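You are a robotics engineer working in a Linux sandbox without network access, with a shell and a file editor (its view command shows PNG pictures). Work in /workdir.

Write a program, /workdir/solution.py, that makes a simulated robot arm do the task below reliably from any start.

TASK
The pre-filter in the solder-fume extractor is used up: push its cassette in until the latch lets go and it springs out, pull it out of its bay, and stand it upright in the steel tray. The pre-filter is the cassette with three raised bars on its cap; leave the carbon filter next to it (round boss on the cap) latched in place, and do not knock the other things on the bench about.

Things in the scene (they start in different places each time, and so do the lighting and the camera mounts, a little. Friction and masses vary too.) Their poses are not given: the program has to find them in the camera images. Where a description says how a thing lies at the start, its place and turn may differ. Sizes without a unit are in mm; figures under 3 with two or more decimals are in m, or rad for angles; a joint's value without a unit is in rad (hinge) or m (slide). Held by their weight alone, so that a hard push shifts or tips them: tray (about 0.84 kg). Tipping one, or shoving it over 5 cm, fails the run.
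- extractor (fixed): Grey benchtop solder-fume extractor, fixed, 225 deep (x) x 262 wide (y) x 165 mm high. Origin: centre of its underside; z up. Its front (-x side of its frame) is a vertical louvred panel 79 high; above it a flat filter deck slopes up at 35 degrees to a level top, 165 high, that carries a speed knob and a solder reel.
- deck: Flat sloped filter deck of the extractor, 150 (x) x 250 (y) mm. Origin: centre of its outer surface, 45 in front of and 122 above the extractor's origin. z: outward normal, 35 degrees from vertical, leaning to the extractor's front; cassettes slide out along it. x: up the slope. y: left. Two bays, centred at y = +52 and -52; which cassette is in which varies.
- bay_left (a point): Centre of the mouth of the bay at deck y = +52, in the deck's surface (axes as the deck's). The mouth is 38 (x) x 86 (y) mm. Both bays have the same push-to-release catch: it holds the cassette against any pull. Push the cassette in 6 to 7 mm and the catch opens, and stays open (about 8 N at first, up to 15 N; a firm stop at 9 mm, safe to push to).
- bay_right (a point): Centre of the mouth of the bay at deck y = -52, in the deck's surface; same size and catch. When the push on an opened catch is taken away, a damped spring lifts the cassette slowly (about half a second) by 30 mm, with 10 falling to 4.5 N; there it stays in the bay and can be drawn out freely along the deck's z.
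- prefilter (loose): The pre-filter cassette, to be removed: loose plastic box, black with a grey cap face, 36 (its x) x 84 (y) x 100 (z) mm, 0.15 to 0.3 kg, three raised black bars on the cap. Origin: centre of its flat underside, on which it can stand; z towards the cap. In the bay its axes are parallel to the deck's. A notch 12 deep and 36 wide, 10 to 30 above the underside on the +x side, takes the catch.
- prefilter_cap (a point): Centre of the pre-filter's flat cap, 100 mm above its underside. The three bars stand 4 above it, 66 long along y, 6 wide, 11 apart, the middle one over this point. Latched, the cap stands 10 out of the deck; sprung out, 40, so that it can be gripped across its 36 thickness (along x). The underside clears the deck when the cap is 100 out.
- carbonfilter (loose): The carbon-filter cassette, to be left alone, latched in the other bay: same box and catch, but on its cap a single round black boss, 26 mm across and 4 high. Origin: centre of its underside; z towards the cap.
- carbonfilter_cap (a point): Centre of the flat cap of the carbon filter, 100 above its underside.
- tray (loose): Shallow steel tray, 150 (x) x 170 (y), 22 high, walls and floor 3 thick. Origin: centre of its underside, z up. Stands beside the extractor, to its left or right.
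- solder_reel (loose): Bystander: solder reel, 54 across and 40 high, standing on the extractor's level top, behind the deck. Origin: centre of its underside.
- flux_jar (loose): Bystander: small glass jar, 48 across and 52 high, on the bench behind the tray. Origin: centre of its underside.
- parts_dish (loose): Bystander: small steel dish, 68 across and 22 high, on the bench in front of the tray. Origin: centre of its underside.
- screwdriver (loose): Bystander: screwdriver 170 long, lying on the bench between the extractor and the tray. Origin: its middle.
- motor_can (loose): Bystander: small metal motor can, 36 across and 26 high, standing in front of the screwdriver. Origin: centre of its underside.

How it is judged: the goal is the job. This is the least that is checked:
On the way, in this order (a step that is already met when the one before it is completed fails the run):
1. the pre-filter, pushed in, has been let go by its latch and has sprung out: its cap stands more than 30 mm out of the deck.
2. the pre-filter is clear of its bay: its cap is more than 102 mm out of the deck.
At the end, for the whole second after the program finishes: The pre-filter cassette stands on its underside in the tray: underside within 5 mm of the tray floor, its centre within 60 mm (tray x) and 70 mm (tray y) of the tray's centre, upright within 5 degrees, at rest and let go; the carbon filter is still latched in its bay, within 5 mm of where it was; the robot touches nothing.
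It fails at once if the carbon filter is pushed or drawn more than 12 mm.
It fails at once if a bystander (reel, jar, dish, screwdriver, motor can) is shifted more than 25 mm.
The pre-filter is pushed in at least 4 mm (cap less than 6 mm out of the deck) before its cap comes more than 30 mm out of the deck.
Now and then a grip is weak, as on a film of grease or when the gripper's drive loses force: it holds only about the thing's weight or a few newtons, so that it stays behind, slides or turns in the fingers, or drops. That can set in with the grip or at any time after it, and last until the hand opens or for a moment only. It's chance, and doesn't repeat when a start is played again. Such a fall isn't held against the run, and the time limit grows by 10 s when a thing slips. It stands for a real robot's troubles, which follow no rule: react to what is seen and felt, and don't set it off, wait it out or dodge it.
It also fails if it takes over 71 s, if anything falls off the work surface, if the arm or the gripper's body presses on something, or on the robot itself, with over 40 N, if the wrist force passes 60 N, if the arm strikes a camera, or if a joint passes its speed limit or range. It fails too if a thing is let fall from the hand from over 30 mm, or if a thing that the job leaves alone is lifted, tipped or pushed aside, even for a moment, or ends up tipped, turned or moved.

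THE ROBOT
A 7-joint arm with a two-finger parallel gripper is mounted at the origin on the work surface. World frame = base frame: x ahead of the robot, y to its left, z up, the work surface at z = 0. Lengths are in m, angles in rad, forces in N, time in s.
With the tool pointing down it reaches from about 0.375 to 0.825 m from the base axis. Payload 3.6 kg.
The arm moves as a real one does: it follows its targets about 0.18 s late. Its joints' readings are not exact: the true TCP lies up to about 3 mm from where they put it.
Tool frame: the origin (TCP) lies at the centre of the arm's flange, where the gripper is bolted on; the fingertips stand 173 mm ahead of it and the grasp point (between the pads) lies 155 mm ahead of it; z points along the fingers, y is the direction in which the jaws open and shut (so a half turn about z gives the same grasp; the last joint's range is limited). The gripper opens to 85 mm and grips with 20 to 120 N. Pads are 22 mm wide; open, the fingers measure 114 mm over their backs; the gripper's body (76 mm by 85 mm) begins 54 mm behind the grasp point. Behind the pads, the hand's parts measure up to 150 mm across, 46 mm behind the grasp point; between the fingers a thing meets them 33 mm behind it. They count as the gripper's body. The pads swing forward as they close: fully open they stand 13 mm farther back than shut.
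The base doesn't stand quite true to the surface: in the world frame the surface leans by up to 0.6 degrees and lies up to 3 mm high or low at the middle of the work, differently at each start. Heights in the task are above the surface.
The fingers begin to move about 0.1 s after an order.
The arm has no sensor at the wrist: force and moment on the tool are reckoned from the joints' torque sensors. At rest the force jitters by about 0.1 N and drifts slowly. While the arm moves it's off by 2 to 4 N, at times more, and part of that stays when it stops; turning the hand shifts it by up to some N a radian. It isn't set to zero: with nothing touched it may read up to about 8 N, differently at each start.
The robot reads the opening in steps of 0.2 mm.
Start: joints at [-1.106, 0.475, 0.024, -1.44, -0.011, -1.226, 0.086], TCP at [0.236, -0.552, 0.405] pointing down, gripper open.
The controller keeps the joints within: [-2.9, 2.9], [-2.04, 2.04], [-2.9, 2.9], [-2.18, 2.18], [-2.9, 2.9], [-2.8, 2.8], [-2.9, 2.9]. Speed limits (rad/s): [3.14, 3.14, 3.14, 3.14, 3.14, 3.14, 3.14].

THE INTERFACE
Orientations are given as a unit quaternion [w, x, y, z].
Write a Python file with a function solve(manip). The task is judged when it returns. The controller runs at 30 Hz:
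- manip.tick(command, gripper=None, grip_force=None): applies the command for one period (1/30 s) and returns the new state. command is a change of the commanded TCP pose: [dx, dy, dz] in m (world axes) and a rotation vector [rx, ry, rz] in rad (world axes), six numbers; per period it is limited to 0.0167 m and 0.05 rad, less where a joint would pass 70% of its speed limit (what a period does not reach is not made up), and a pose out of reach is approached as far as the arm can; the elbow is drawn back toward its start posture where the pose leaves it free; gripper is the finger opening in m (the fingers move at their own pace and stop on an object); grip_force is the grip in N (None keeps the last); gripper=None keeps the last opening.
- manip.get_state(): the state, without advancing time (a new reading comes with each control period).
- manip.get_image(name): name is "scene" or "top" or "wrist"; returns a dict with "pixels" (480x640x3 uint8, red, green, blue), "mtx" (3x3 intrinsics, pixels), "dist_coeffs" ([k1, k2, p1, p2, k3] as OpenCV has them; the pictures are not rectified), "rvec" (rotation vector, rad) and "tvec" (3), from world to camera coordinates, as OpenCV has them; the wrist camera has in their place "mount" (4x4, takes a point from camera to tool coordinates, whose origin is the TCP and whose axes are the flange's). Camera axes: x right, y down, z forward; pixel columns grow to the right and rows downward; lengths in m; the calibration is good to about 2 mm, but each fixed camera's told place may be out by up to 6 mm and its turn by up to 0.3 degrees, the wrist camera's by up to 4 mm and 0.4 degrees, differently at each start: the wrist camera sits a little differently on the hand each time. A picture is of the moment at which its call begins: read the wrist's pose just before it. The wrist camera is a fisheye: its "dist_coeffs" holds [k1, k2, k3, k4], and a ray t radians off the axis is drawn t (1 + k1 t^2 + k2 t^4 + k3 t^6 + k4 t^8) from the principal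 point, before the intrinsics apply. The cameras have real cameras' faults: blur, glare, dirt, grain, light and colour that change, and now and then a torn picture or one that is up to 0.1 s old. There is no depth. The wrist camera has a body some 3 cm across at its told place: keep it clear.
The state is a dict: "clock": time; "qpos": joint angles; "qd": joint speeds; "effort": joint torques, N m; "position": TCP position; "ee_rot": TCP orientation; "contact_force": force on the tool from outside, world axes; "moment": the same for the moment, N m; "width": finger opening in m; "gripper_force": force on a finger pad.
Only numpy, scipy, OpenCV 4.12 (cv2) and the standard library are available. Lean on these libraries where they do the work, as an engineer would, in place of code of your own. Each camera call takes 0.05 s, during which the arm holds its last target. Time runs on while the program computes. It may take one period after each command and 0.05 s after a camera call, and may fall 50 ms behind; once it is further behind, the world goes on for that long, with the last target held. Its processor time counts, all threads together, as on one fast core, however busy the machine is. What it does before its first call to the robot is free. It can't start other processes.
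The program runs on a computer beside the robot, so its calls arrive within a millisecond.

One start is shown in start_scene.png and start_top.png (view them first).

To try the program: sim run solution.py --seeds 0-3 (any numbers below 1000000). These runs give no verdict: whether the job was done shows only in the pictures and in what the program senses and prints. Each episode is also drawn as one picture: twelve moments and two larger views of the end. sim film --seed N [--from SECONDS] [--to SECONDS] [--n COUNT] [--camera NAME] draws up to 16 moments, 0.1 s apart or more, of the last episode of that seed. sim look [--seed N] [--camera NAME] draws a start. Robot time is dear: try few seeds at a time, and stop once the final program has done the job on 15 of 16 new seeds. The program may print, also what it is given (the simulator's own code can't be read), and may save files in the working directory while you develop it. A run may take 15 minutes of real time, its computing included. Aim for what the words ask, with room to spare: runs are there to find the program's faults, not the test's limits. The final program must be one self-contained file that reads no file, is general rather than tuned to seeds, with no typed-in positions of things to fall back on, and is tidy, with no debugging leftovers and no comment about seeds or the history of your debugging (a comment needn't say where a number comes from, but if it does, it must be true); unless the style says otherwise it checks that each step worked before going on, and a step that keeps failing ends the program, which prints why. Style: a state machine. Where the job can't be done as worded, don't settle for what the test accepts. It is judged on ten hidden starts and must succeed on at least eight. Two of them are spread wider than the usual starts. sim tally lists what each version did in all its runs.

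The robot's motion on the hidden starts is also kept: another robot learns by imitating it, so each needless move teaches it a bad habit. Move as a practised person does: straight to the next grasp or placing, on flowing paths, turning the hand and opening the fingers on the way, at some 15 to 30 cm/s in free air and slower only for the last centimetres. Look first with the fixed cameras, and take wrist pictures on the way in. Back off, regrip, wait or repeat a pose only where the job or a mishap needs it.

View /workdir/start_scene.png

View /workdir/start_top.png

```bash
cd /workdir; ls -la; sim --help; sim run --help; sim look --help; sim film --help; nproc; python3 -V
```

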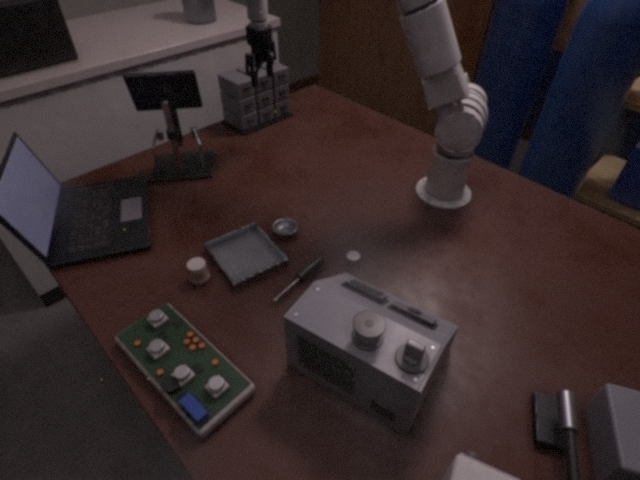

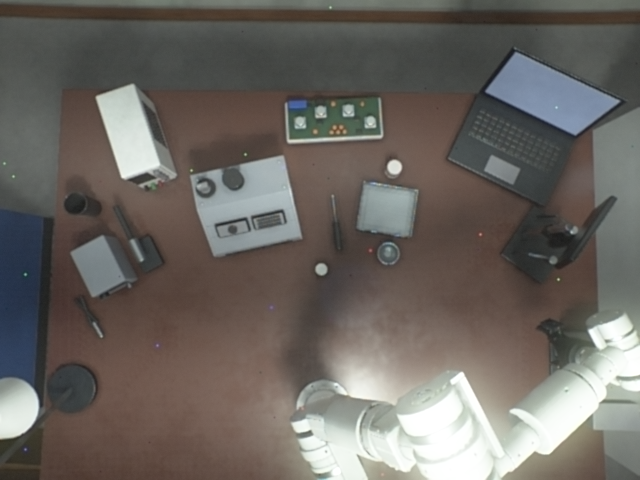

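```text
total 752
drwxr-xr-x  3 agent agent   4096 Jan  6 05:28 .
drwxr-xr-x 23 root  root    4096 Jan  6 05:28 ..
drwxr-xr-x  2 agent agent   4096 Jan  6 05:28 pics
-rw-r--r--  1 agent agent 423624 Jan  1  1970 start_scene.png
-rw-r--r--  1 agent agent 331724 Jan  1  1970 start_top.png
usage: sim [-h] {run,look,film,tally} ...

positional arguments:
  {run,look,film,tally}

options:
  -h, --help            show this help message and exit
usage: sim run [-h] [--seeds SEEDS] [--film] program

positional arguments:
  program

options:
  -h, --help     show this help message and exit
  --seeds SEEDS
  --film
usage: sim look [-h] [--seed SEED] [--camera CAMERA]

options:
  -h, --help       show this help message and exit
  --seed SEED
  --camera CAMERA
usage: sim film [-h] [--seed SEED] [--from START] [--to STOP] [--n N]
                [--camera CAMERA]

options:
  -h, --help       show this help message and exit
  --seed SEED
  --from START
  --to STOP
  --n N
  --camera CAMERA
4
Python 3.13.15
```

```bash
cd /workdir; for s in 1 2 3; do sim look --seed $s --camera top; done; sim look --seed 1; ls -la pics; sim tally; python3 -c "import cv2,scipy,numpy;print(cv2.__version__,scipy.__version__,numpy.__version__)"; pip list 2>/dev/null
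```

```text
picture: /workdir/pics/look_1.png
picture: /workdir/pics/look_2.png
picture: /workdir/pics/look_3.png
picture: /workdir/pics/look_4.png
total 1500
drwxr-xr-x 2 agent agent   4096 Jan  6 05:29 .
drwxr-xr-x 3 agent agent   4096 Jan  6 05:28 ..
-rw-r--r-- 1 agent agent 331633 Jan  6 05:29 look_1.png
-rw-r--r-- 1 agent agent 415010 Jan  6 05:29 look_2.png
-rw-r--r-- 1 agent agent 354908 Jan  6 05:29 look_3.png
-rw-r--r-- 1 agent agent 419736 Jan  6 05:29 look_4.png
no runs yet
4.12.0 1.16.1 2.3.5
```

View /workdir/pics/look_1.png

View /workdir/pics/look_2.png

View /workdir/pics/look_3.png

View /workdir/pics/look_4.png

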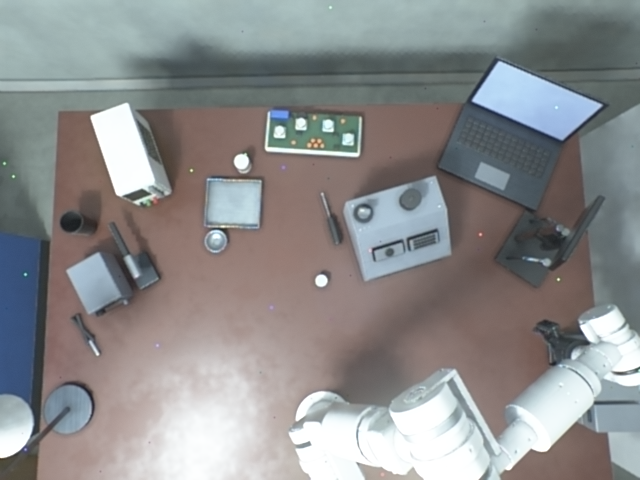

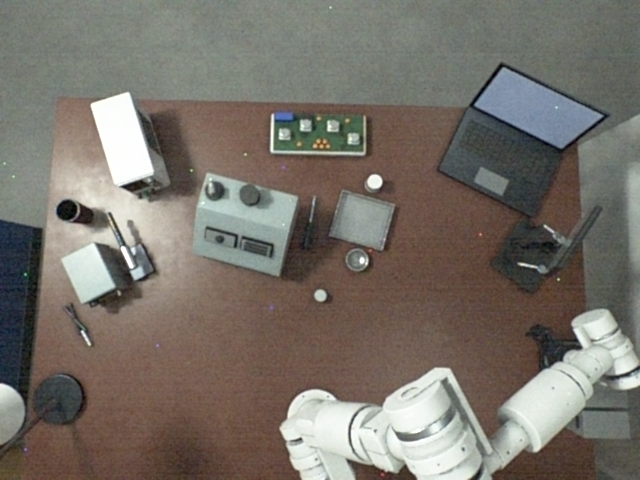

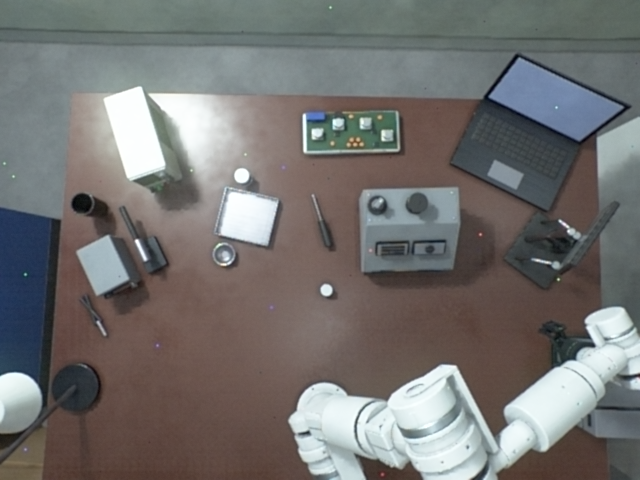

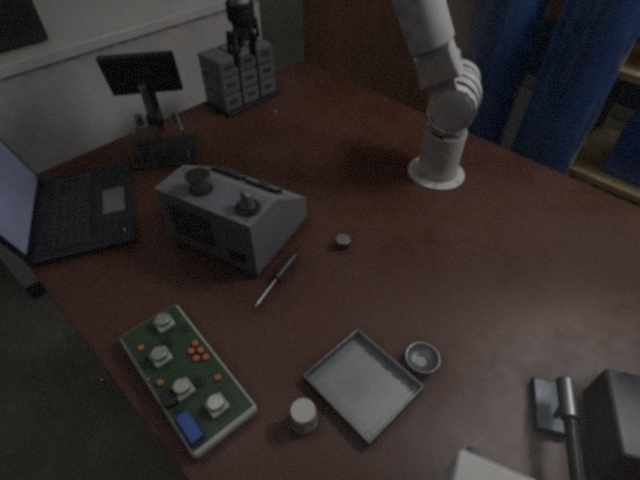

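```bash
cd /workdir; mkdir -p dev data; cat > dev/grab.py <<'E'
import pickle, numpy as np, os, glob
def solve(manip):
    out={'state':manip.get_state()}
    for n in ('top','scene','wrist'):
        out[n]=[manip.get_image(n) for _ in range(3)]
    import hashlib
    h=hashlib.md5(out['top'][0]['tvec'].tobytes() if hasattr(out['top'][0]['tvec'],'tobytes') else str(out['top'][0]['tvec']).encode()).hexdigest()[:6]
    pickle.dump(out,open(f'/workdir/data/g_{h}.pkl','wb'))
    print('saved',h)
    np.set_printoptions(precision=4,suppress=True)
    print(out['state'])
    for n in ('top','scene','wrist'):
        print(n,{k:v for k,v in out[n][0].items() if k!='pixels'})
E
time sim run dev/grab.py --seeds 0-1; ls data pics
```

```text
seed 0: ran (1.75 s)
  peaks (forces smoothed over 0.04 s; joint_speed as a share of its limit): {'wrist_N': 0.06, 'joint_speed': 0.0}
  printed:
    saved 714b1f
    {'clock': 0.0, 'qpos': array([-1.1039,  0.4756,  0.0265, -1.4438, -0.0082, -1.2257,  0.085 ]), 'qd': array([ 0.002 , -0.0011, -0.001 , -0.0001,  0.0008,  0.0028,  0.0001]), 'effort': array([ -1.4032, -49.3169,  -3.4907,  14.4884,  -1.8446,   0.1277,
             0.0511]), 'position': array([ 0.2384, -0.5497,  0.403 ]), 'ee_rot': array([-0.0027,  0.8359, -0.5489, -0.0004]), 'contact_force': array([ 1.7754,  1.1245, -1.7376]), 'moment': array([ 0.1786, -0.2225,  0.0383]), 'gripper_force': 0.0, 'width': 0.08543999999999999}
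    top {'mtx': array([[427.7067,   0.    , 319.5   ],
           [  0.    , 427.7067, 239.5   ],
           [  0.    ,   0.    ,   1.    ]]), 'dist_coeffs': array([-0.05,  0.06,  0.  ,  0.  ,  0.  ]), 'rvec': array([ 2.1582, -2.1745,  0.1093]), 'tvec': array([0.0001, 0.5383, 1.2564])}
    scene {'mtx': array([[429.8,   0. , 320.5],
           [  0. , 429.6, 239.9],
           [  0. ,   0. ,   1. ]]), 'dist_coeffs': array([-0.028 ,  0.0185,  0.    ,  0.    ,  0.    ]), 'rvec': array([ 0.9997,  2.4892, -0.9764]), 'tvec': array([ 0.3601, -0.1866,  1.2997])}
    wrist {'mtx': array([[300.204,   0.   , 310.648],
           [  0.   , 300.412, 252.256],
           [  0.   ,   0.   ,   1.   ]]), 'dist_coeffs': array([-0.0229,  0.0004, -0.0008, -0.0002]), 'mount': array([[ 0.0009, -0.958 , -0.2868,  0.074 ],
           [ 1.    ,  0.0009,  0.    ,  0.0181],
           [ 0.0002, -0.2868,  0.958 ,  0.0308],
           [ 0.    ,  0.    ,  0.    ,  1.    ]])}
seed 1: ran (1.75 s)
  peaks (forces smoothed over 0.04 s; joint_speed as a share of its limit): {'wrist_N': 0.14, 'joint_speed': 0.0}
  printed:
    saved 00f59c
    {'clock': 0.0, 'qpos': array([-1.1101,  0.4792,  0.0265, -1.4404, -0.0082, -1.2243,  0.0845]), 'qd': array([-0.0013, -0.0001,  0.0011,  0.0023,  0.0007,  0.0002,  0.0006]), 'effort': array([  1.0511, -37.4689,  -1.611 ,  18.5305,  -0.9641,  -0.1992,
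            -0.0537]), 'position': array([ 0.2357, -0.5527,  0.4021]), 'ee_rot': array([-0.0025,  0.8343, -0.5513,  0.0001]), 'contact_force': array([-0.4646, -2.7032, -0.4921]), 'moment': array([-0.0254,  0.0084, -0.0599]), 'gripper_force': 0.0, 'width': 0.08543999999999999}
    top {'mtx': array([[427.7067,   0.    , 319.5   ],
           [  0.    , 427.7067, 239.5   ],
           [  0.    ,   0.    ,   1.    ]]), 'dist_coeffs': array([-0.05,  0.06,  0.  ,  0.  ,  0.  ]), 'rvec': array([ 2.1447, -2.1886,  0.1124]), 'tvec': array([0.0221, 0.5344, 1.2758])}
    scene {'mtx': array([[429.8,   0. , 320.5],
           [  0. , 429.6, 239.9],
           [  0. ,   0. ,   1. ]]), 'dist_coeffs': array([-0.028 ,  0.0185,  0.    ,  0.    ,  0.    ]), 'rvec': array([ 1.0364,  2.4495, -0.9858]), 'tvec': array([ 0.3418, -0.2032,  1.2736])}
    wrist {'mtx': array([[300.204,   0.   , 310.648],
           [  0.   , 300.412, 252.256],
           [  0.   ,   0.   ,   1.   ]]), 'dist_coeffs': array([-0.0229,  0.0004, -0.0008, -0.0002]), 'mount': array([[ 0.0009, -0.958 , -0.2868,  0.074 ],
           [ 1.    ,  0.0009,  0.    ,  0.0181],
           [ 0.0002, -0.2868,  0.958 ,  0.0308],
           [ 0.    ,  0.    ,  0.    ,  1.    ]])}
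2 run
data:
g_00f59c.pkl
g_714b1f.pkl

pics:
look_1.png
look_2.png
look_3.png
look_4.png

real	0m4.643s
user	0m0.020s
sys	0m0.004s
```

```bash
cd /workdir; cat > dev/grab.py <<'E'
import pickle, numpy as np, hashlib
def solve(manip):
    out={'state':manip.get_state()}
    for n in ('top','scene'):
        out[n]=[manip.get_image(n) for _ in range(3)]
    h=hashlib.md5(np.asarray(out['top'][0]['tvec']).tobytes()).hexdigest()[:6]
    pickle.dump(out,open(f'/workdir/data/g_{h}.pkl','wb'))
    print('saved',h)
E
sim run dev/grab.py --seeds 2-23 > data/grab.log; grep -E "seed|saved" data/grab.log | paste - - | awk '{print $2,$NF}' | tr -d : > data/map.txt; echo "0 714b1f
1 00f59c" >> data/map.txt; while read s h; do mv data/g_$h.pkl data/s$s.pkl; done < data/map.txt; ls data
cat > dev/mont.py <<'E'
import pickle,cv2,numpy as np
for cam in ('top','scene'):
  for k in range(2):
    ims=[]
    for s in range(12*k,12*k+12):
        d=pickle.load(open(f'data/s{s}.pkl','rb'))
        im=d[cam][0]['pixels'][...,::-1].copy()
        im=im[90:350,120:520].copy() if cam=='top' else cv2.resize(im[110:480,40:610],(400,260),interpolation=cv2.INTER_AREA)
        cv2.putText(im,str(s),(5,20),0,.7,(0,255,255),2)
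        ims.append(im)
    cv2.imwrite(f'pics/m_{cam}{k}.png',np.vstack([np.hstack(ims[i:i+4]) for i in range(0,12,4)]))
d=pickle.load(open('data/s0.pkl','rb'));cv2.imwrite('pics/w.png',d['wrist'][0]['pixels'][...,::-1])
E
python3 dev/mont.py
```

View /workdir/pics/m_top0.png

View /workdir/pics/m_top1.png

View /workdir/pics/m_scene0.png

View /workdir/pics/w.png

```text
grab.log
map.txt
s0.pkl
s1.pkl
s10.pkl
s11.pkl
s12.pkl
s13.pkl
s14.pkl
s15.pkl
s16.pkl
s17.pkl
s18.pkl
s19.pkl
s2.pkl
s20.pkl
s21.pkl
s22.pkl
s23.pkl
s3.pkl
s4.pkl
s5.pkl
s6.pkl
s7.pkl
s8.pkl
s9.pkl
```

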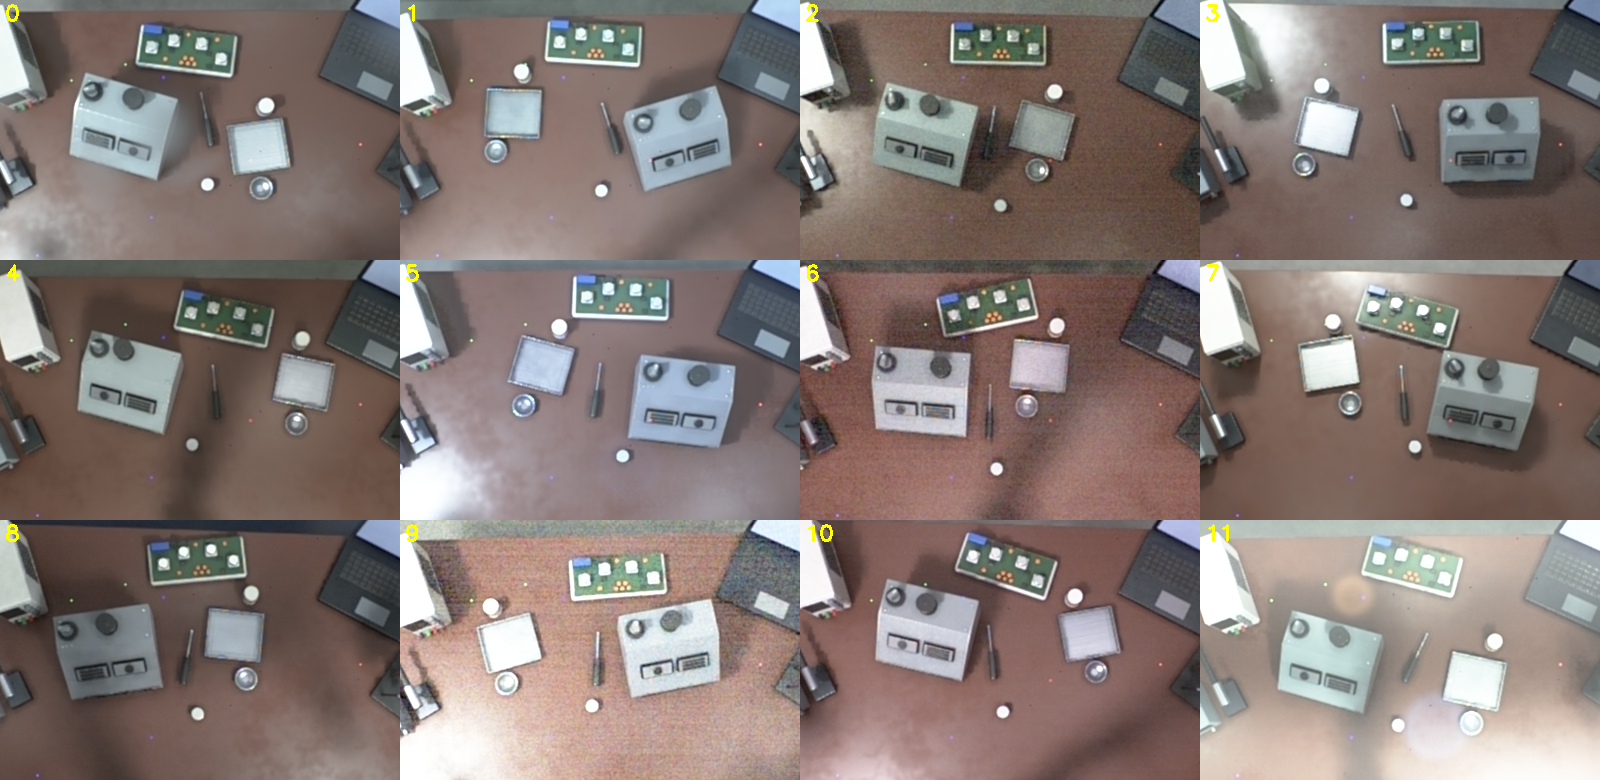

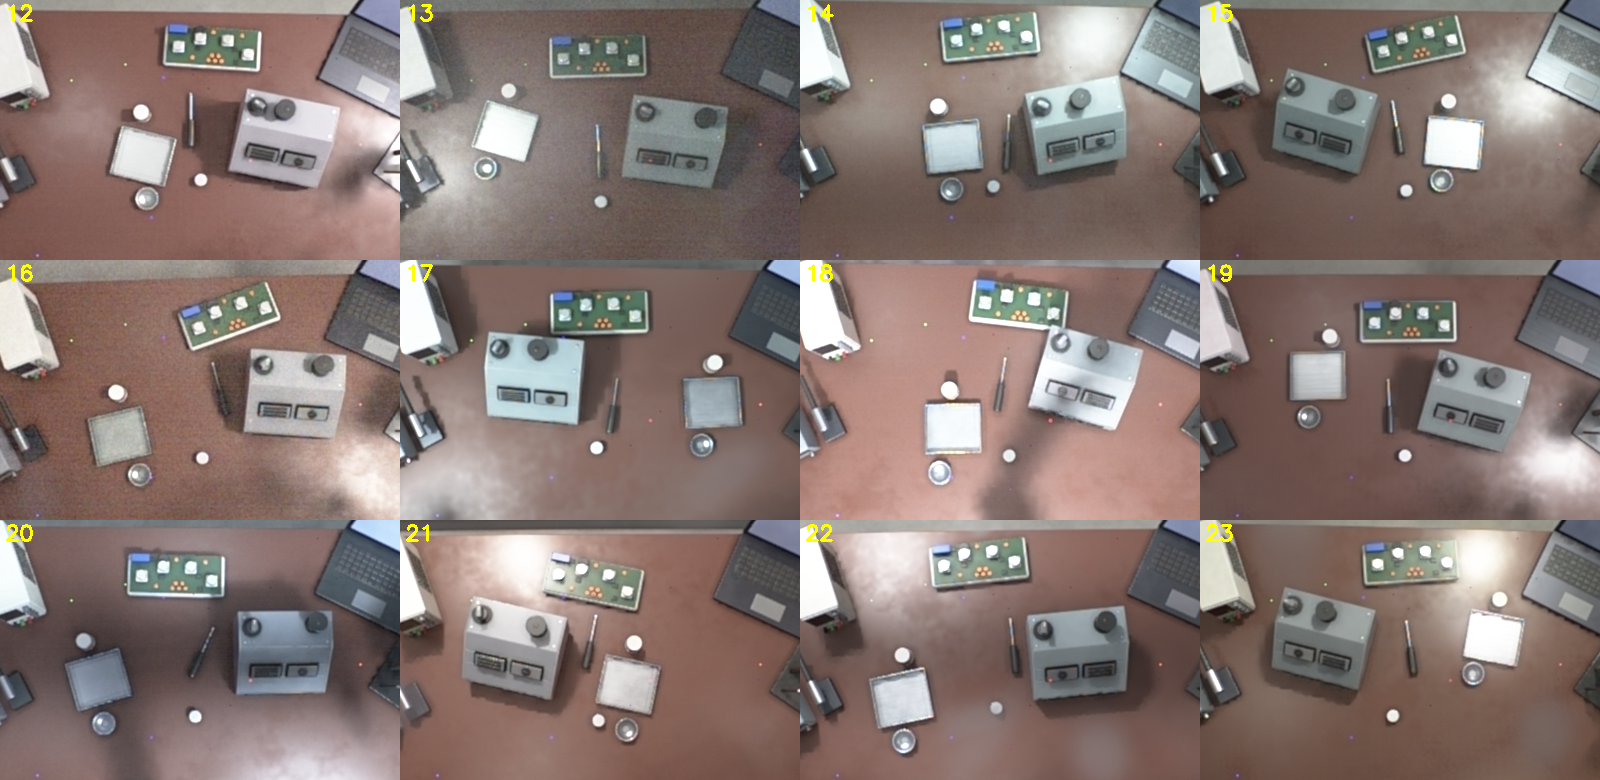

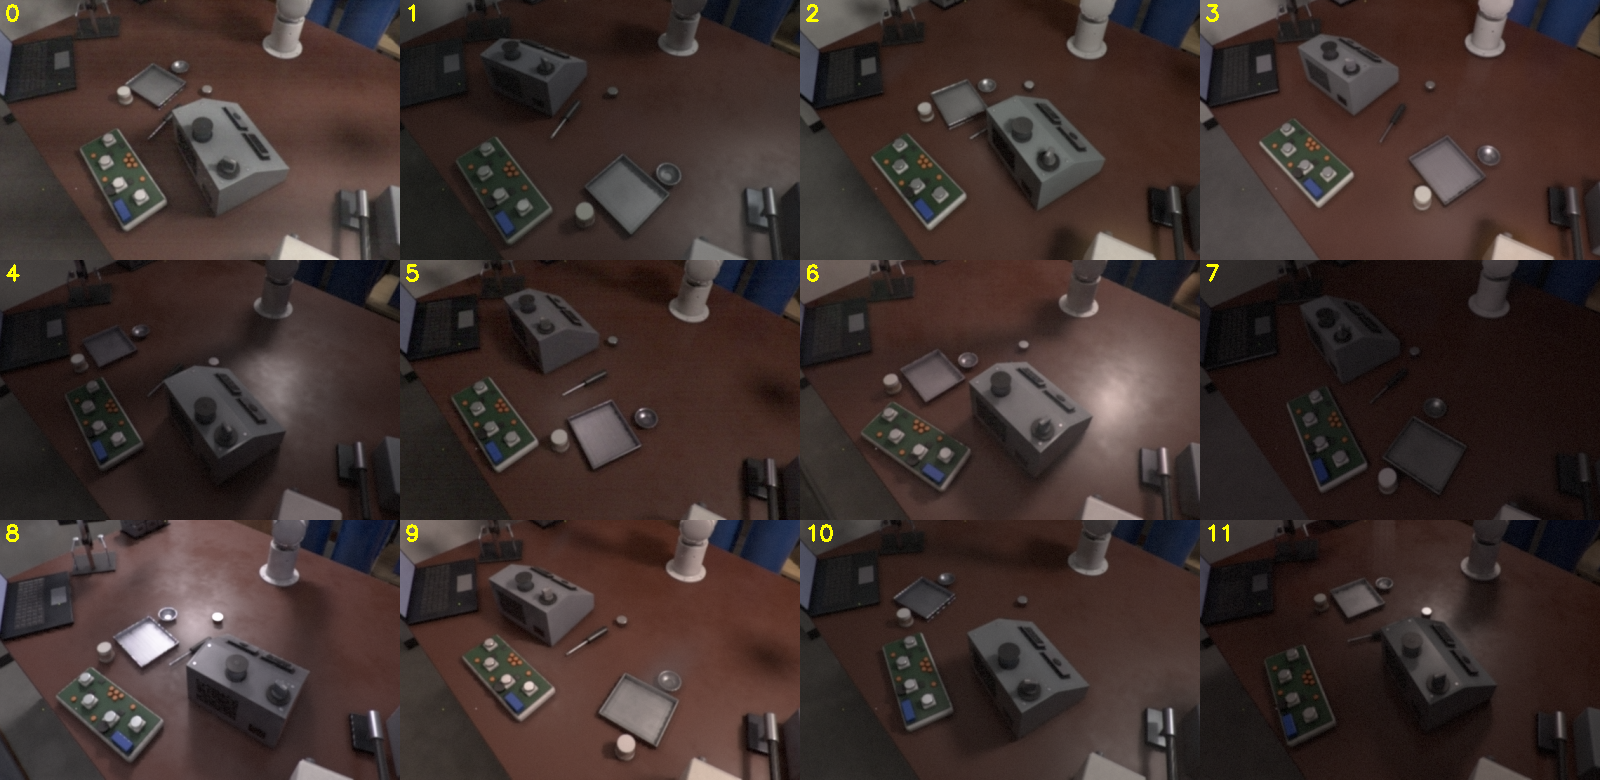

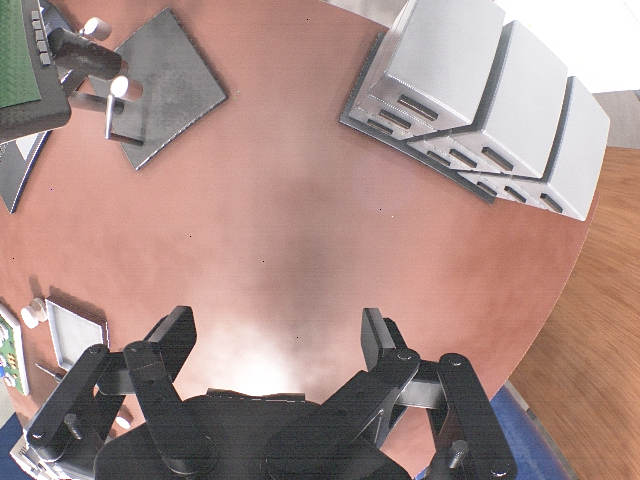

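```bash
cd /workdir; cat > dev/rect.py <<'E'
import pickle,cv2,numpy as np
def rect(im,px,z,xr,yr,res):
    xs=np.arange(xr[1],xr[0],-res);ys=np.arange(yr[1],yr[0],-res)
    X,Y=np.meshgrid(xs,ys,indexing='ij')
    P=np.stack([X,Y,np.full_like(X,z)],-1).reshape(-1,3)
    uv=cv2.projectPoints(P,im['rvec'],im['tvec'],im['mtx'],im['dist_coeffs'])[0].reshape(*X.shape,2).astype(np.float32)
    return cv2.remap(px,uv,None,cv2.INTER_CUBIC)
ims=[]
for s in (0,9,13,11):
    d=pickle.load(open(f'data/s{s}.pkl','rb'))
    px=np.median([i['pixels'] for i in d['top']],0).astype(np.uint8)
    R=cv2.Rodrigues(d['top'][0]['rvec'])[0];print(-R.T@d['top'][0]['tvec'])
    R=cv2.Rodrigues(d['scene'][0]['rvec'])[0];print(-R.T@d['scene'][0]['tvec'])
    ims.append(rect(d['top'][0],px,.128,(.35,.8),(-.4,.4),.001)[:450,:800,::-1])
cv2.imwrite('pics/r.png',np.vstack([np.hstack(ims[:2]),np.hstack(ims[2:])]))
E
python3 dev/rect.py
```

View /workdir/pics/r.png

```text
[ 0.40476615 -0.00770304  1.30552452]
[0.97822331 0.47934235 0.81674046]
[0.40633412 0.01418593 1.32868262]
[0.99087141 0.49369876 0.77859923]
[0.42905842 0.00364153 1.33131342]
[1.00689514 0.48281241 0.79956296]
[0.38881757 0.00636541 1.33132509]
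[0.96972344 0.50290616 0.79397961]
```

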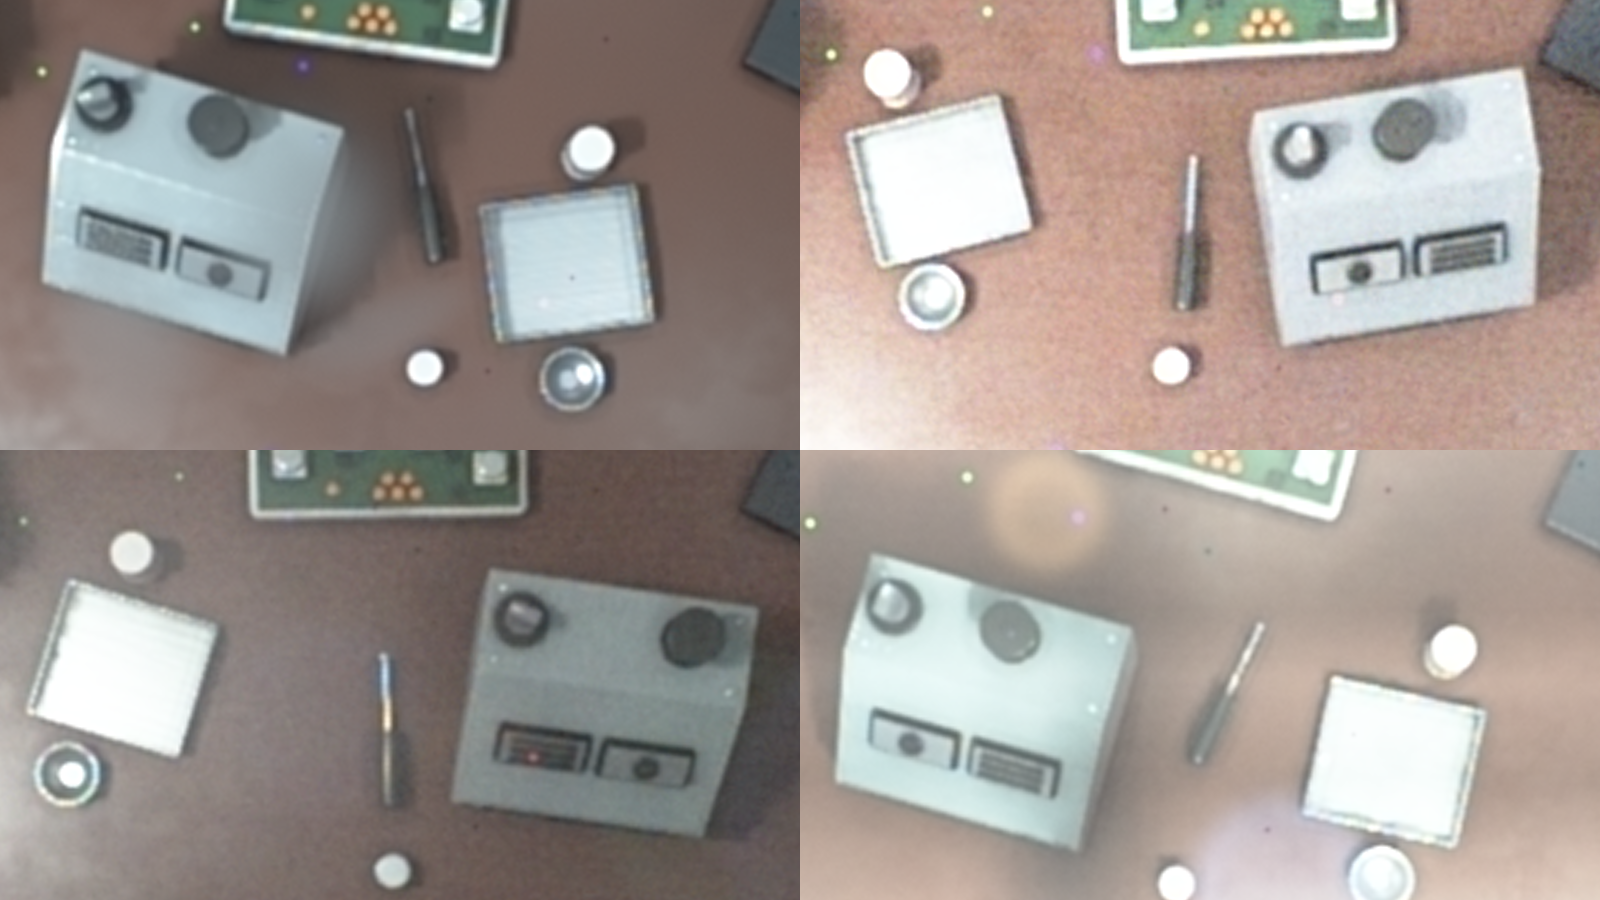

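```bash
cd /workdir; cat > dev/vis.py <<'E'
import cv2, numpy as np
from scipy.spatial.transform import Rotation as Rot
cv2.setNumThreads(1)
SLOPE=np.radians(35)
def pose(R=np.eye(3),p=(0,0,0)):
    T=np.eye(4);T[:3,:3]=R;T[:3,3]=p;return T
def turn(ax,a): return Rot.from_euler(ax,a).as_matrix()
def apply(T,P): return np.asarray(P)@T[:3,:3].T+T[:3,3]
DECK=pose(turn('y',-SLOPE),(-.045,0,.122))
class View:
    def __init__(s,shot,tool=None,pixels=None):
        s.pixels=shot['pixels'] if pixels is None else pixels
        s.K=np.asarray(shot['mtx'],float);s.D=np.asarray(shot['dist_coeffs'],float)
        s.fisheye='mount' in shot
        s.T=np.linalg.inv(tool@shot['mount']) if s.fisheye else pose(Rot.from_rotvec(np.ravel(shot['rvec'])).as_matrix(),np.ravel(shot['tvec']))
        s.eye=np.linalg.inv(s.T)[:3,3]
    def project(s,P):
        C=apply(s.T,P).reshape(-1,1,3);z=np.zeros(3)
        f=cv2.fisheye.projectPoints if s.fisheye else cv2.projectPoints
        return f(C,z,z,s.K,s.D)[0].reshape(*np.shape(P)[:-1],2)
    def plan(s,T,shape,res,step=8):
        """picture of the xy plane of T, centred; columns along x, rows along y"""
        h,w=shape
        gw,gh=w//step,h//step
        xs=((np.arange(-1,gw+1)+.5)*step-w/2)*res;ys=((np.arange(-1,gh+1)+.5)*step-h/2)*res
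        X,Y=np.meshgrid(xs,ys)
        uv=s.project(apply(T,np.dstack([X,Y,0*X]))).astype(np.float32)
        uv=cv2.resize(uv,None,fx=step,fy=step)[step:-step,step:-step]
        return cv2.remap(s.pixels,uv,None,cv2.INTER_LINEAR,borderMode=cv2.BORDER_REPLICATE)

def deck_template(side,res,squash):
    k=.0005
    X,Y=np.meshgrid(np.arange(-.05,.05,k)+k/2,np.arange(-.12,.12,k)+k/2)
    im=np.ones_like(X,np.float32)
    for s in (1,-1):
        y=Y-s*.052
        im[(X>-.019)&(X<.026)&(abs(y)<.044)]=.1
        im[(abs(X)<.017)&(abs(y)<.040)]=.75
        if s==side:
            for b in (-.011,0,.011): im[(abs(X-b)<.003)&(abs(y)<.033)]=.1
        else: im[np.hypot(X,y)<.013]=.2
    im=cv2.GaussianBlur(im,None,.002/k)
    return cv2.resize(im,None,fx=k/res*squash,fy=k/res,interpolation=cv2.INTER_AREA)

CENTRE=np.array([.6,0])
def peak(score,T,res):
    _,v,_,(c,r)=cv2.minMaxLoc(score)
    h,w=score.shape
    return v,apply(T,[(c-(w-1)/2)*res,(r-(h-1)/2)*res,0])
def find_extractor(view):
    cap=apply(DECK,[0,0,.01])
    def search(centre,yaws,shape,res):
        tm={s:deck_template(s,res,np.cos(SLOPE)) for s in (1,-1)}
        out=[]
        for yaw in yaws:
            T=pose(turn('z',yaw),(*centre[:2],cap[2]))
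            g=cv2.cvtColor(view.plan(T,shape,res),cv2.COLOR_RGB2GRAY).astype(np.float32)
            for s in tm:
                out.append((*peak(cv2.matchTemplate(g,tm[s],cv2.TM_CCOEFF_NORMED),T,res),yaw,s))
        return sorted(out,key=lambda o:-o[0])
    v,p,yaw,side=search(CENTRE,np.radians(np.arange(-48,49,6)),(256,176),.004)[0]
    o=search(p,yaw+np.radians(np.arange(-5,5.1,1)),(144,64),.002)
    v,p,yaw,side=o[0]
    other=max(x[0] for x in o if x[3]!=side)
    R=turn('z',yaw)
    return pose(R,p-R@cap),side,v,other

def find_tray(view,ext):
    res=.004
    best=[]
    for yaw in np.radians(np.arange(-45,45,3)):
        T=pose(turn('z',yaw),(*CENTRE,.022))
        im=cv2.cvtColor(view.plan(T,(288,192),res),cv2.COLOR_RGB2LAB).astype(np.float32)
        im=im[...,:2]*np.float32([.25,1])
        gx=cv2.blur(cv2.Sobel(im,-1,1,0),(1,7));gy=cv2.blur(cv2.Sobel(im,-1,0,1),(7,1))
        gx,gy=[np.minimum(cv2.magnitude(g[...,0],g[...,1]),40) for g in (gx,gy)]
        gx=cv2.blur(gx,(1,31));gy=cv2.blur(gy,(31,1))
        for a,b in ((18,21),(21,18)):
            sc=np.sqrt(np.sqrt(np.maximum(np.roll(gx,a,1)*np.roll(gx,-a,1)*np.roll(gy,b,0)*np.roll(gy,-b,0),0)))
            c=apply(np.linalg.inv(T),ext[:3,3])/res+(96,144,0)
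            cv2.circle(sc,(int(c[0]),int(c[1])),int(.19/res),0,-1)
            v,p=peak(sc[24:-24,24:-24],T,res)
            best.append((v,p,yaw+(np.pi/2 if a>b else 0)))
    best.sort(key=lambda o:-o[0])
    v,p,yaw=best[0]
    second=max([o[0] for o in best if np.linalg.norm(o[1]-p)>.05],default=0)
    return pose(turn('z',yaw),(*p[:2],0)),v,second
E
cat > dev/t1.py <<'E'
import pickle,time,sys;sys.path.insert(0,'dev')
from vis import *
ims=[]
for s in range(24):
    d=pickle.load(open(f'data/s{s}.pkl','rb'))
    v=View(d['top'][0])
    t=time.time();E,side,a,b=find_extractor(v);t1=time.time();Tr,c,e=find_tray(v,E);t2=time.time()
    print(s,E[:3,3].round(3),round(np.degrees(np.arctan2(E[1,0],E[0,0]))),side,'%.2f %.2f'%(a,b),Tr[:2,3].round(3),round(np.degrees(np.arctan2(Tr[1,0],Tr[0,0]))),'%.1f %.1f'%(c,e),'%.2f %.2f'%(t1-t,t2-t1))
    im=v.pixels[...,::-1].copy()
    def poly(T,P,c): cv2.polylines(im,[np.int32(v.project(apply(T,P))*16)],True,c,1,cv2.LINE_AA,4)
    sq=np.array([[1,1,0],[1,-1,0],[-1,-1,0],[-1,1,0.]])
    poly(E@DECK,sq*(.075,.131,0),(0,255,0));poly(E@DECK,sq*(.018,.042,0)+(0,side*.052,.01),(0,0,255));poly(Tr,sq*(.075,.085,0)+(0,0,.022),(255,0,0))
    ims.append(im[130:330,160:500])
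cv2.imwrite('pics/r.png',np.vstack([np.hstack(ims[i:i+4]) for i in range(0,24,4)]))
E
python3 dev/t1.py
```

View /workdir/pics/r.png

```text
0 [0.593 0.211 0.   ] -17 1 0.86 0.79 [ 0.547 -0.177] 3 38.6 32.8 0.06 0.16
1 [ 0.551 -0.219  0.   ] 15 -1 0.86 0.74 [0.665 0.279] -3 37.0 31.6 0.05 0.07
2 [0.567 0.212 0.   ] -14 -1 0.85 0.75 [ 0.6   -0.131] -15 34.8 31.7 0.05 0.07
3 [ 0.453 -0.213  0.   ] 3 -1 0.66 0.66 [0.579 0.256] -12 38.9 34.3 0.04 0.06
4 [0.606 0.223 0.   ] -15 -1 0.92 0.83 [ 0.639 -0.309] -12 35.8 21.9 0.04 0.06
5 [ 0.535 -0.23   0.   ] -8 1 0.81 0.71 [0.674 0.177] -15 36.4 31.1 0.04 0.06
6 [0.578 0.213 0.   ] -4 -1 0.88 0.79 [ 0.669 -0.126] -6 34.8 33.1 0.04 0.06
7 [ 0.551 -0.208  0.   ] -9 1 0.74 0.65 [0.672 0.246] 12 39.5 29.3 0.04 0.06
8 [0.568 0.247 0.   ] 10 1 0.73 0.57 [ 0.646 -0.119] -6 36.0 28.3 0.04 0.06
9 [ 0.589 -0.201  0.   ] 9 -1 0.81 0.70 [0.637 0.285] 15 35.8 34.9 0.05 0.06
10 [0.611 0.207 0.   ] -13 -1 0.86 0.73 [ 0.633 -0.281] 12 39.6 32.0 0.04 0.06
11 [ 0.544  0.222 -0.   ] -16 -1 0.88 0.78 [ 0.503 -0.215] -12 34.5 23.0 0.04 0.07
12 [ 0.556 -0.233 -0.   ] -11 1 0.83 0.75 [0.515 0.188] -12 38.7 32.2 0.04 0.07
13 [ 0.542 -0.201  0.   ] -8 1 0.86 0.77 [0.596 0.306] -18 36.1 25.2 0.04 0.06
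14 [ 0.489 -0.218  0.   ] 12 1 0.72 0.71 [0.511 0.142] 9 37.4 25.9 0.04 0.07
15 [ 0.499  0.234 -0.   ] -16 1 0.75 0.75 [ 0.543 -0.145] -6 40.0 28.5 0.04 0.06
16 [ 0.573 -0.252 -0.   ] -5 1 0.83 0.72 [0.472 0.265] 12 34.3 32.0 0.04 0.07
17 [0.596 0.211 0.   ] -4 1 0.90 0.82 [ 0.55  -0.313] 3 35.0 30.9 0.05 0.06
18 [ 0.6   -0.219  0.   ] -14 -1 0.70 0.62 [0.457 0.167] 3 38.9 34.6 0.04 0.07
19 [ 0.558 -0.206  0.   ] -15 -1 0.85 0.76 [0.646 0.25 ] 0 38.8 23.6 0.05 0.08
20 [ 0.562 -0.249  0.   ] 1 1 0.78 0.69 [0.493 0.296] 18 32.3 31.9 0.04 0.07
21 [0.519 0.246 0.   ] -14 1 0.74 0.74 [ 0.501 -0.091] -12 39.4 29.3 0.04 0.07
22 [ 0.563 -0.202 -0.   ] 5 -1 0.80 0.70 [0.449 0.317] 12 39.4 29.2 0.04 0.06
23 [0.501 0.209 0.   ] -14 -1 0.71 0.69 [ 0.616 -0.292] -9 39.0 25.0 0.04 0.07
```

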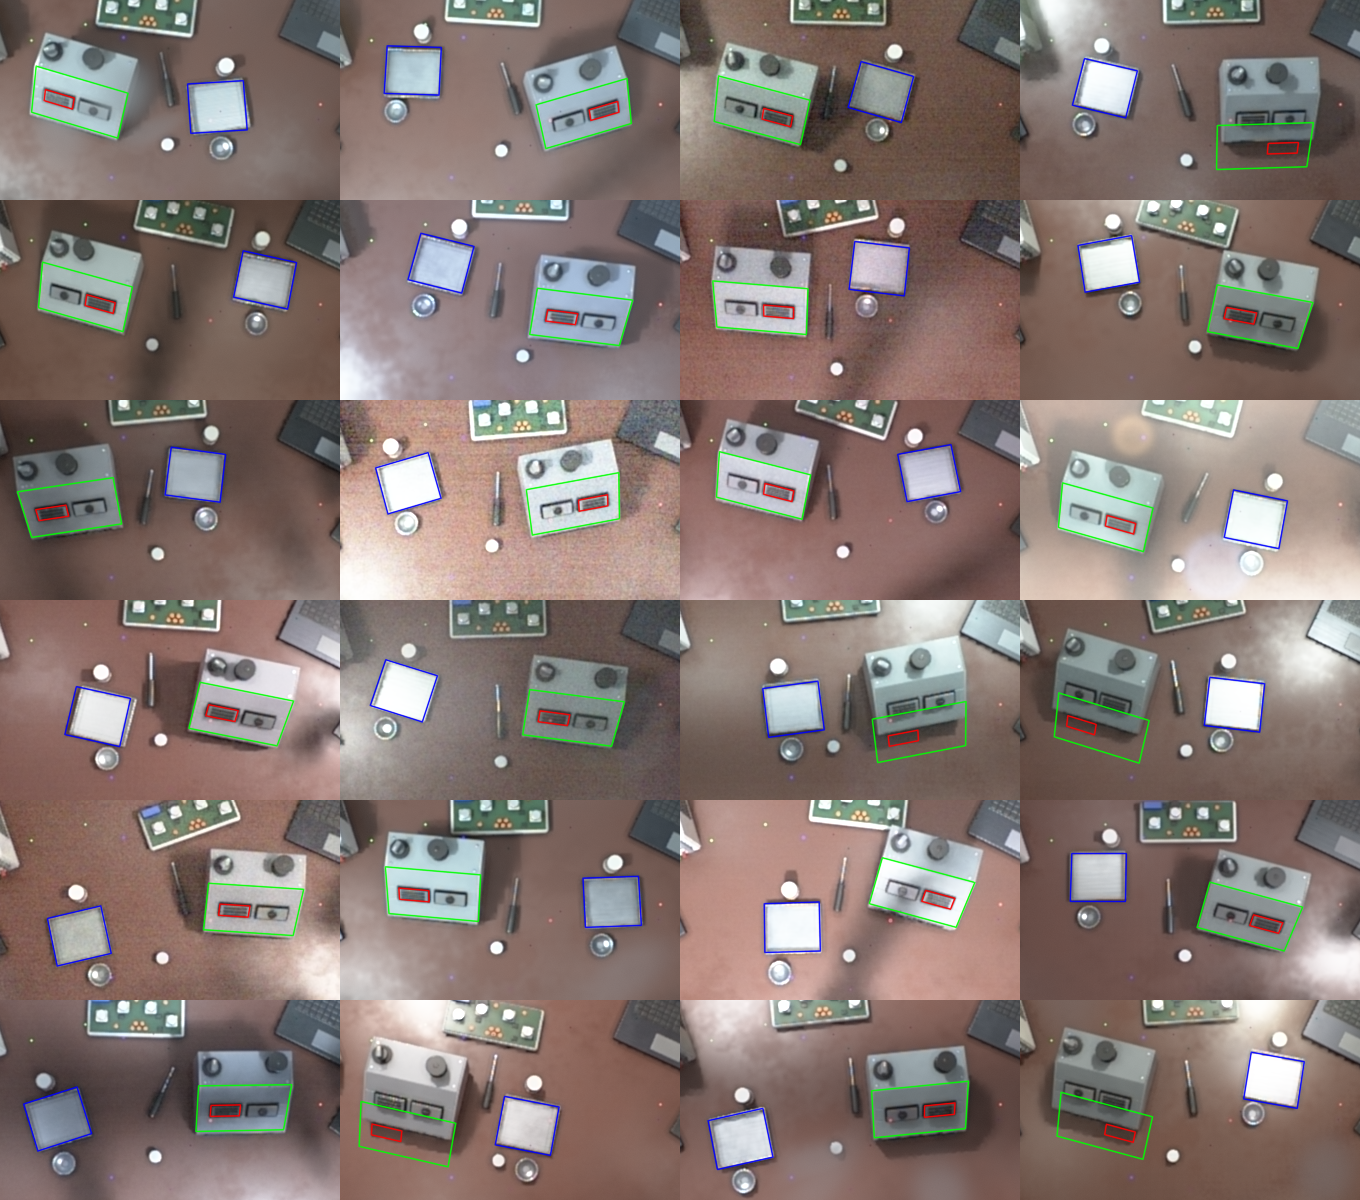

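```bash
cd /workdir; python3 - <<'E'
s=open('dev/vis.py').read()
i=s.index('def find_extractor')
s=s[:i]+'''
def detail(g,res):
    g=g.astype(np.float32)
    return cv2.GaussianBlur(g,None,.002/res)-cv2.GaussianBlur(g,None,.012/res)
def find_extractor(view):
    cap=apply(DECK,[0,0,.01])
    def search(centre,yaws,shape,res):
        tm={s:detail(deck_template(s,res,np.cos(SLOPE)),res) for s in (1,-1)}
        out=[]
        for yaw in yaws:
            T=pose(turn('z',yaw),(*centre[:2],cap[2]))
            g=detail(cv2.cvtColor(view.plan(T,shape,res),cv2.COLOR_RGB2GRAY),res)
            for s in tm:
                out.append((*peak(cv2.matchTemplate(g,tm[s],cv2.TM_CCOEFF_NORMED),T,res),yaw,s))
        return sorted(out,key=lambda o:-o[0])
    o=search(CENTRE,np.radians(np.arange(-48,49,4)),(256,176),.004)
    v,p,yaw,side=o[0]
    print('   coarse %.2f %.2f'%(v,max([x[0] for x in o if np.linalg.norm(x[1]-p)>.04])),end=' ')
    o=search(p,yaw+np.radians(np.arange(-4,4.1,1)),(144,64),.002)
    v,p,yaw,side=o[0]
    other=max(x[0] for x in o if x[3]!=side)
    R=turn('z',yaw)
    return pose(R,p-R@cap),side,v,other

def find_tray(view,ext):
    res=.004
    best=[]
    for yaw in np.radians(np.arange(-45,45,3)):
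        T=pose(turn('z',yaw),(*CENTRE,.022))
        im=cv2.cvtColor(view.plan(T,(288,192),res),cv2.COLOR_RGB2LAB).astype(np.float32)
        im=cv2.GaussianBlur(im[...,:2]*np.float32([.25,1]),None,.7)
        gx=cv2.blur(cv2.Sobel(im,-1,1,0),(1,33));gy=cv2.blur(cv2.Sobel(im,-1,0,1),(33,1))
        gx,gy=[np.minimum(cv2.magnitude(g[...,0],g[...,1]),60) for g in (gx,gy)]
        busy=cv2.blur(np.minimum(np.abs(cv2.Laplacian(cv2.GaussianBlur(im[...,0],None,1.5),-1,ksize=3)),10),(27,27))
        red=im[...,1]
        inner=cv2.blur(red,(33,33));outer=(cv2.blur(red,(55,55))*55**2-cv2.blur(red,(45,45))*45**2)/(55**2-45**2)
        for a,b in ((18,21),(21,18)):
            sc=np.sqrt(np.sqrt(np.maximum(np.roll(gx,a,1)*np.roll(gx,-a,1)*np.roll(gy,b,0)*np.roll(gy,-b,0),0)))
            sc=sc*np.clip((outer-inner)/5,0.1,1)/(1+busy)
            c=apply(np.linalg.inv(T),ext[:3,3])/res+(96,144,0)
            cv2.circle(sc,(int(c[0]),int(c[1])),int(.19/res),0,-1)
            v,p=peak(sc[24:-24,24:-24],T,res)
            best.append((v,p,yaw+(np.pi/2 if a>b else 0)))
    best.sort(key=lambda o:-o[0])
    v,p,yaw=best[0]
    second=max([o[0] for o in best if np.linalg.norm(o[1]-p)>.05],default=0)
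    return pose(turn('z',yaw),(*p[:2],0)),v,second
'''
open('dev/vis.py','w').write(s)
E
python3 dev/t1.py
```

```text
   coarse 0.74 0.49 0 [0.592 0.214 0.   ] -17 1 0.78 0.68 [ 0.549 -0.18 ] 6 32.1 0.0 0.06 0.17
   coarse 0.73 0.61 1 [ 0.551 -0.216 -0.   ] 16 -1 0.78 0.66 [0.665 0.279] -3 24.1 0.0 0.06 0.09
   coarse 0.71 0.57 2 [0.567 0.214 0.   ] -14 -1 0.78 0.65 [ 0.606 -0.134] -12 22.7 0.0 0.06 0.08
   coarse 0.61 0.45 3 [ 0.453 -0.2    0.   ] 3 1 0.61 0.60 [0.58  0.244] -18 26.3 0.0 0.06 0.08
   coarse 0.81 0.60 4 [0.605 0.222 0.   ] -15 -1 0.84 0.72 [ 0.639 -0.309] -12 22.4 0.0 0.05 0.08
   coarse 0.69 0.57 5 [ 0.535 -0.231  0.   ] -8 1 0.71 0.57 [0.667 0.161] -18 20.4 0.0 0.06 0.08
   coarse 0.80 0.46 6 [0.579 0.214 0.   ] -4 -1 0.80 0.67 [ 0.684 -0.125] -9 19.7 4.2 0.05 0.09
   coarse 0.64 0.62 7 [ 0.554 -0.209  0.   ] -10 1 0.69 0.58 [0.665 0.243] 15 31.4 0.0 0.06 0.08
   coarse 0.63 0.59 8 [0.569 0.246 0.   ] 10 1 0.67 0.54 [ 0.64  -0.116] -3 28.1 0.0 0.06 0.08
   coarse 0.63 0.58 9 [ 0.59  -0.201  0.   ] 9 -1 0.70 0.58 [0.637 0.285] 15 36.7 0.0 0.06 0.08
   coarse 0.75 0.55 10 [0.611 0.208 0.   ] -12 -1 0.77 0.62 [ 0.633 -0.281] 12 29.2 0.0 0.06 0.08
   coarse 0.81 0.50 11 [ 0.543  0.222 -0.   ] -16 -1 0.83 0.69 [ 0.503 -0.215] -12 28.9 0.0 0.06 0.08
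   coarse 0.67 0.60 12 [ 0.556 -0.233 -0.   ] -11 1 0.71 0.60 [0.515 0.17 ] -15 37.9 0.0 0.05 0.08
   coarse 0.76 0.55 13 [ 0.543 -0.2    0.   ] -8 1 0.77 0.65 [0.593 0.295] -18 23.2 3.7 0.05 0.08
   coarse 0.70 0.61 14 [ 0.49  -0.216  0.   ] 12 1 0.69 0.69 [0.511 0.142] 9 29.2 0.0 0.05 0.08
   coarse 0.70 0.61 15 [0.501 0.235 0.   ] -15 -1 0.69 0.68 [ 0.547 -0.145] -6 41.6 0.0 0.05 0.08
   coarse 0.69 0.60 16 [ 0.574 -0.254 -0.   ] -5 1 0.72 0.60 [0.472 0.265] 12 24.1 0.0 0.05 0.08
   coarse 0.81 0.46 17 [0.595 0.213 0.   ] -4 1 0.81 0.70 [ 0.551 -0.317] 3 24.0 0.0 0.05 0.08
   coarse 0.65 0.59 18 [ 0.601 -0.219  0.   ] -14 -1 0.70 0.56 [0.457 0.163] 3 32.6 0.0 0.05 0.08
   coarse 0.70 0.63 19 [ 0.559 -0.208  0.   ] -15 -1 0.77 0.64 [0.65 0.25] 0 30.1 0.0 0.06 0.08
   coarse 0.70 0.61 20 [ 0.56  -0.249  0.   ] 1 1 0.74 0.65 [0.491 0.292] 15 24.3 0.0 0.06 0.08
   coarse 0.65 0.63 21 [0.519 0.25  0.   ] -14 1 0.68 0.68 [ 0.501 -0.091] -12 28.9 0.0 0.06 0.08
   coarse 0.66 0.59 22 [ 0.564 -0.202 -0.   ] 5 -1 0.73 0.62 [0.441 0.316] 12 23.4 2.8 0.06 0.08
   coarse 0.57 0.54 23 [0.501 0.208 0.   ] -13 -1 0.57 0.57 [ 0.618 -0.288] -12 39.4 0.0 0.06 0.08
```

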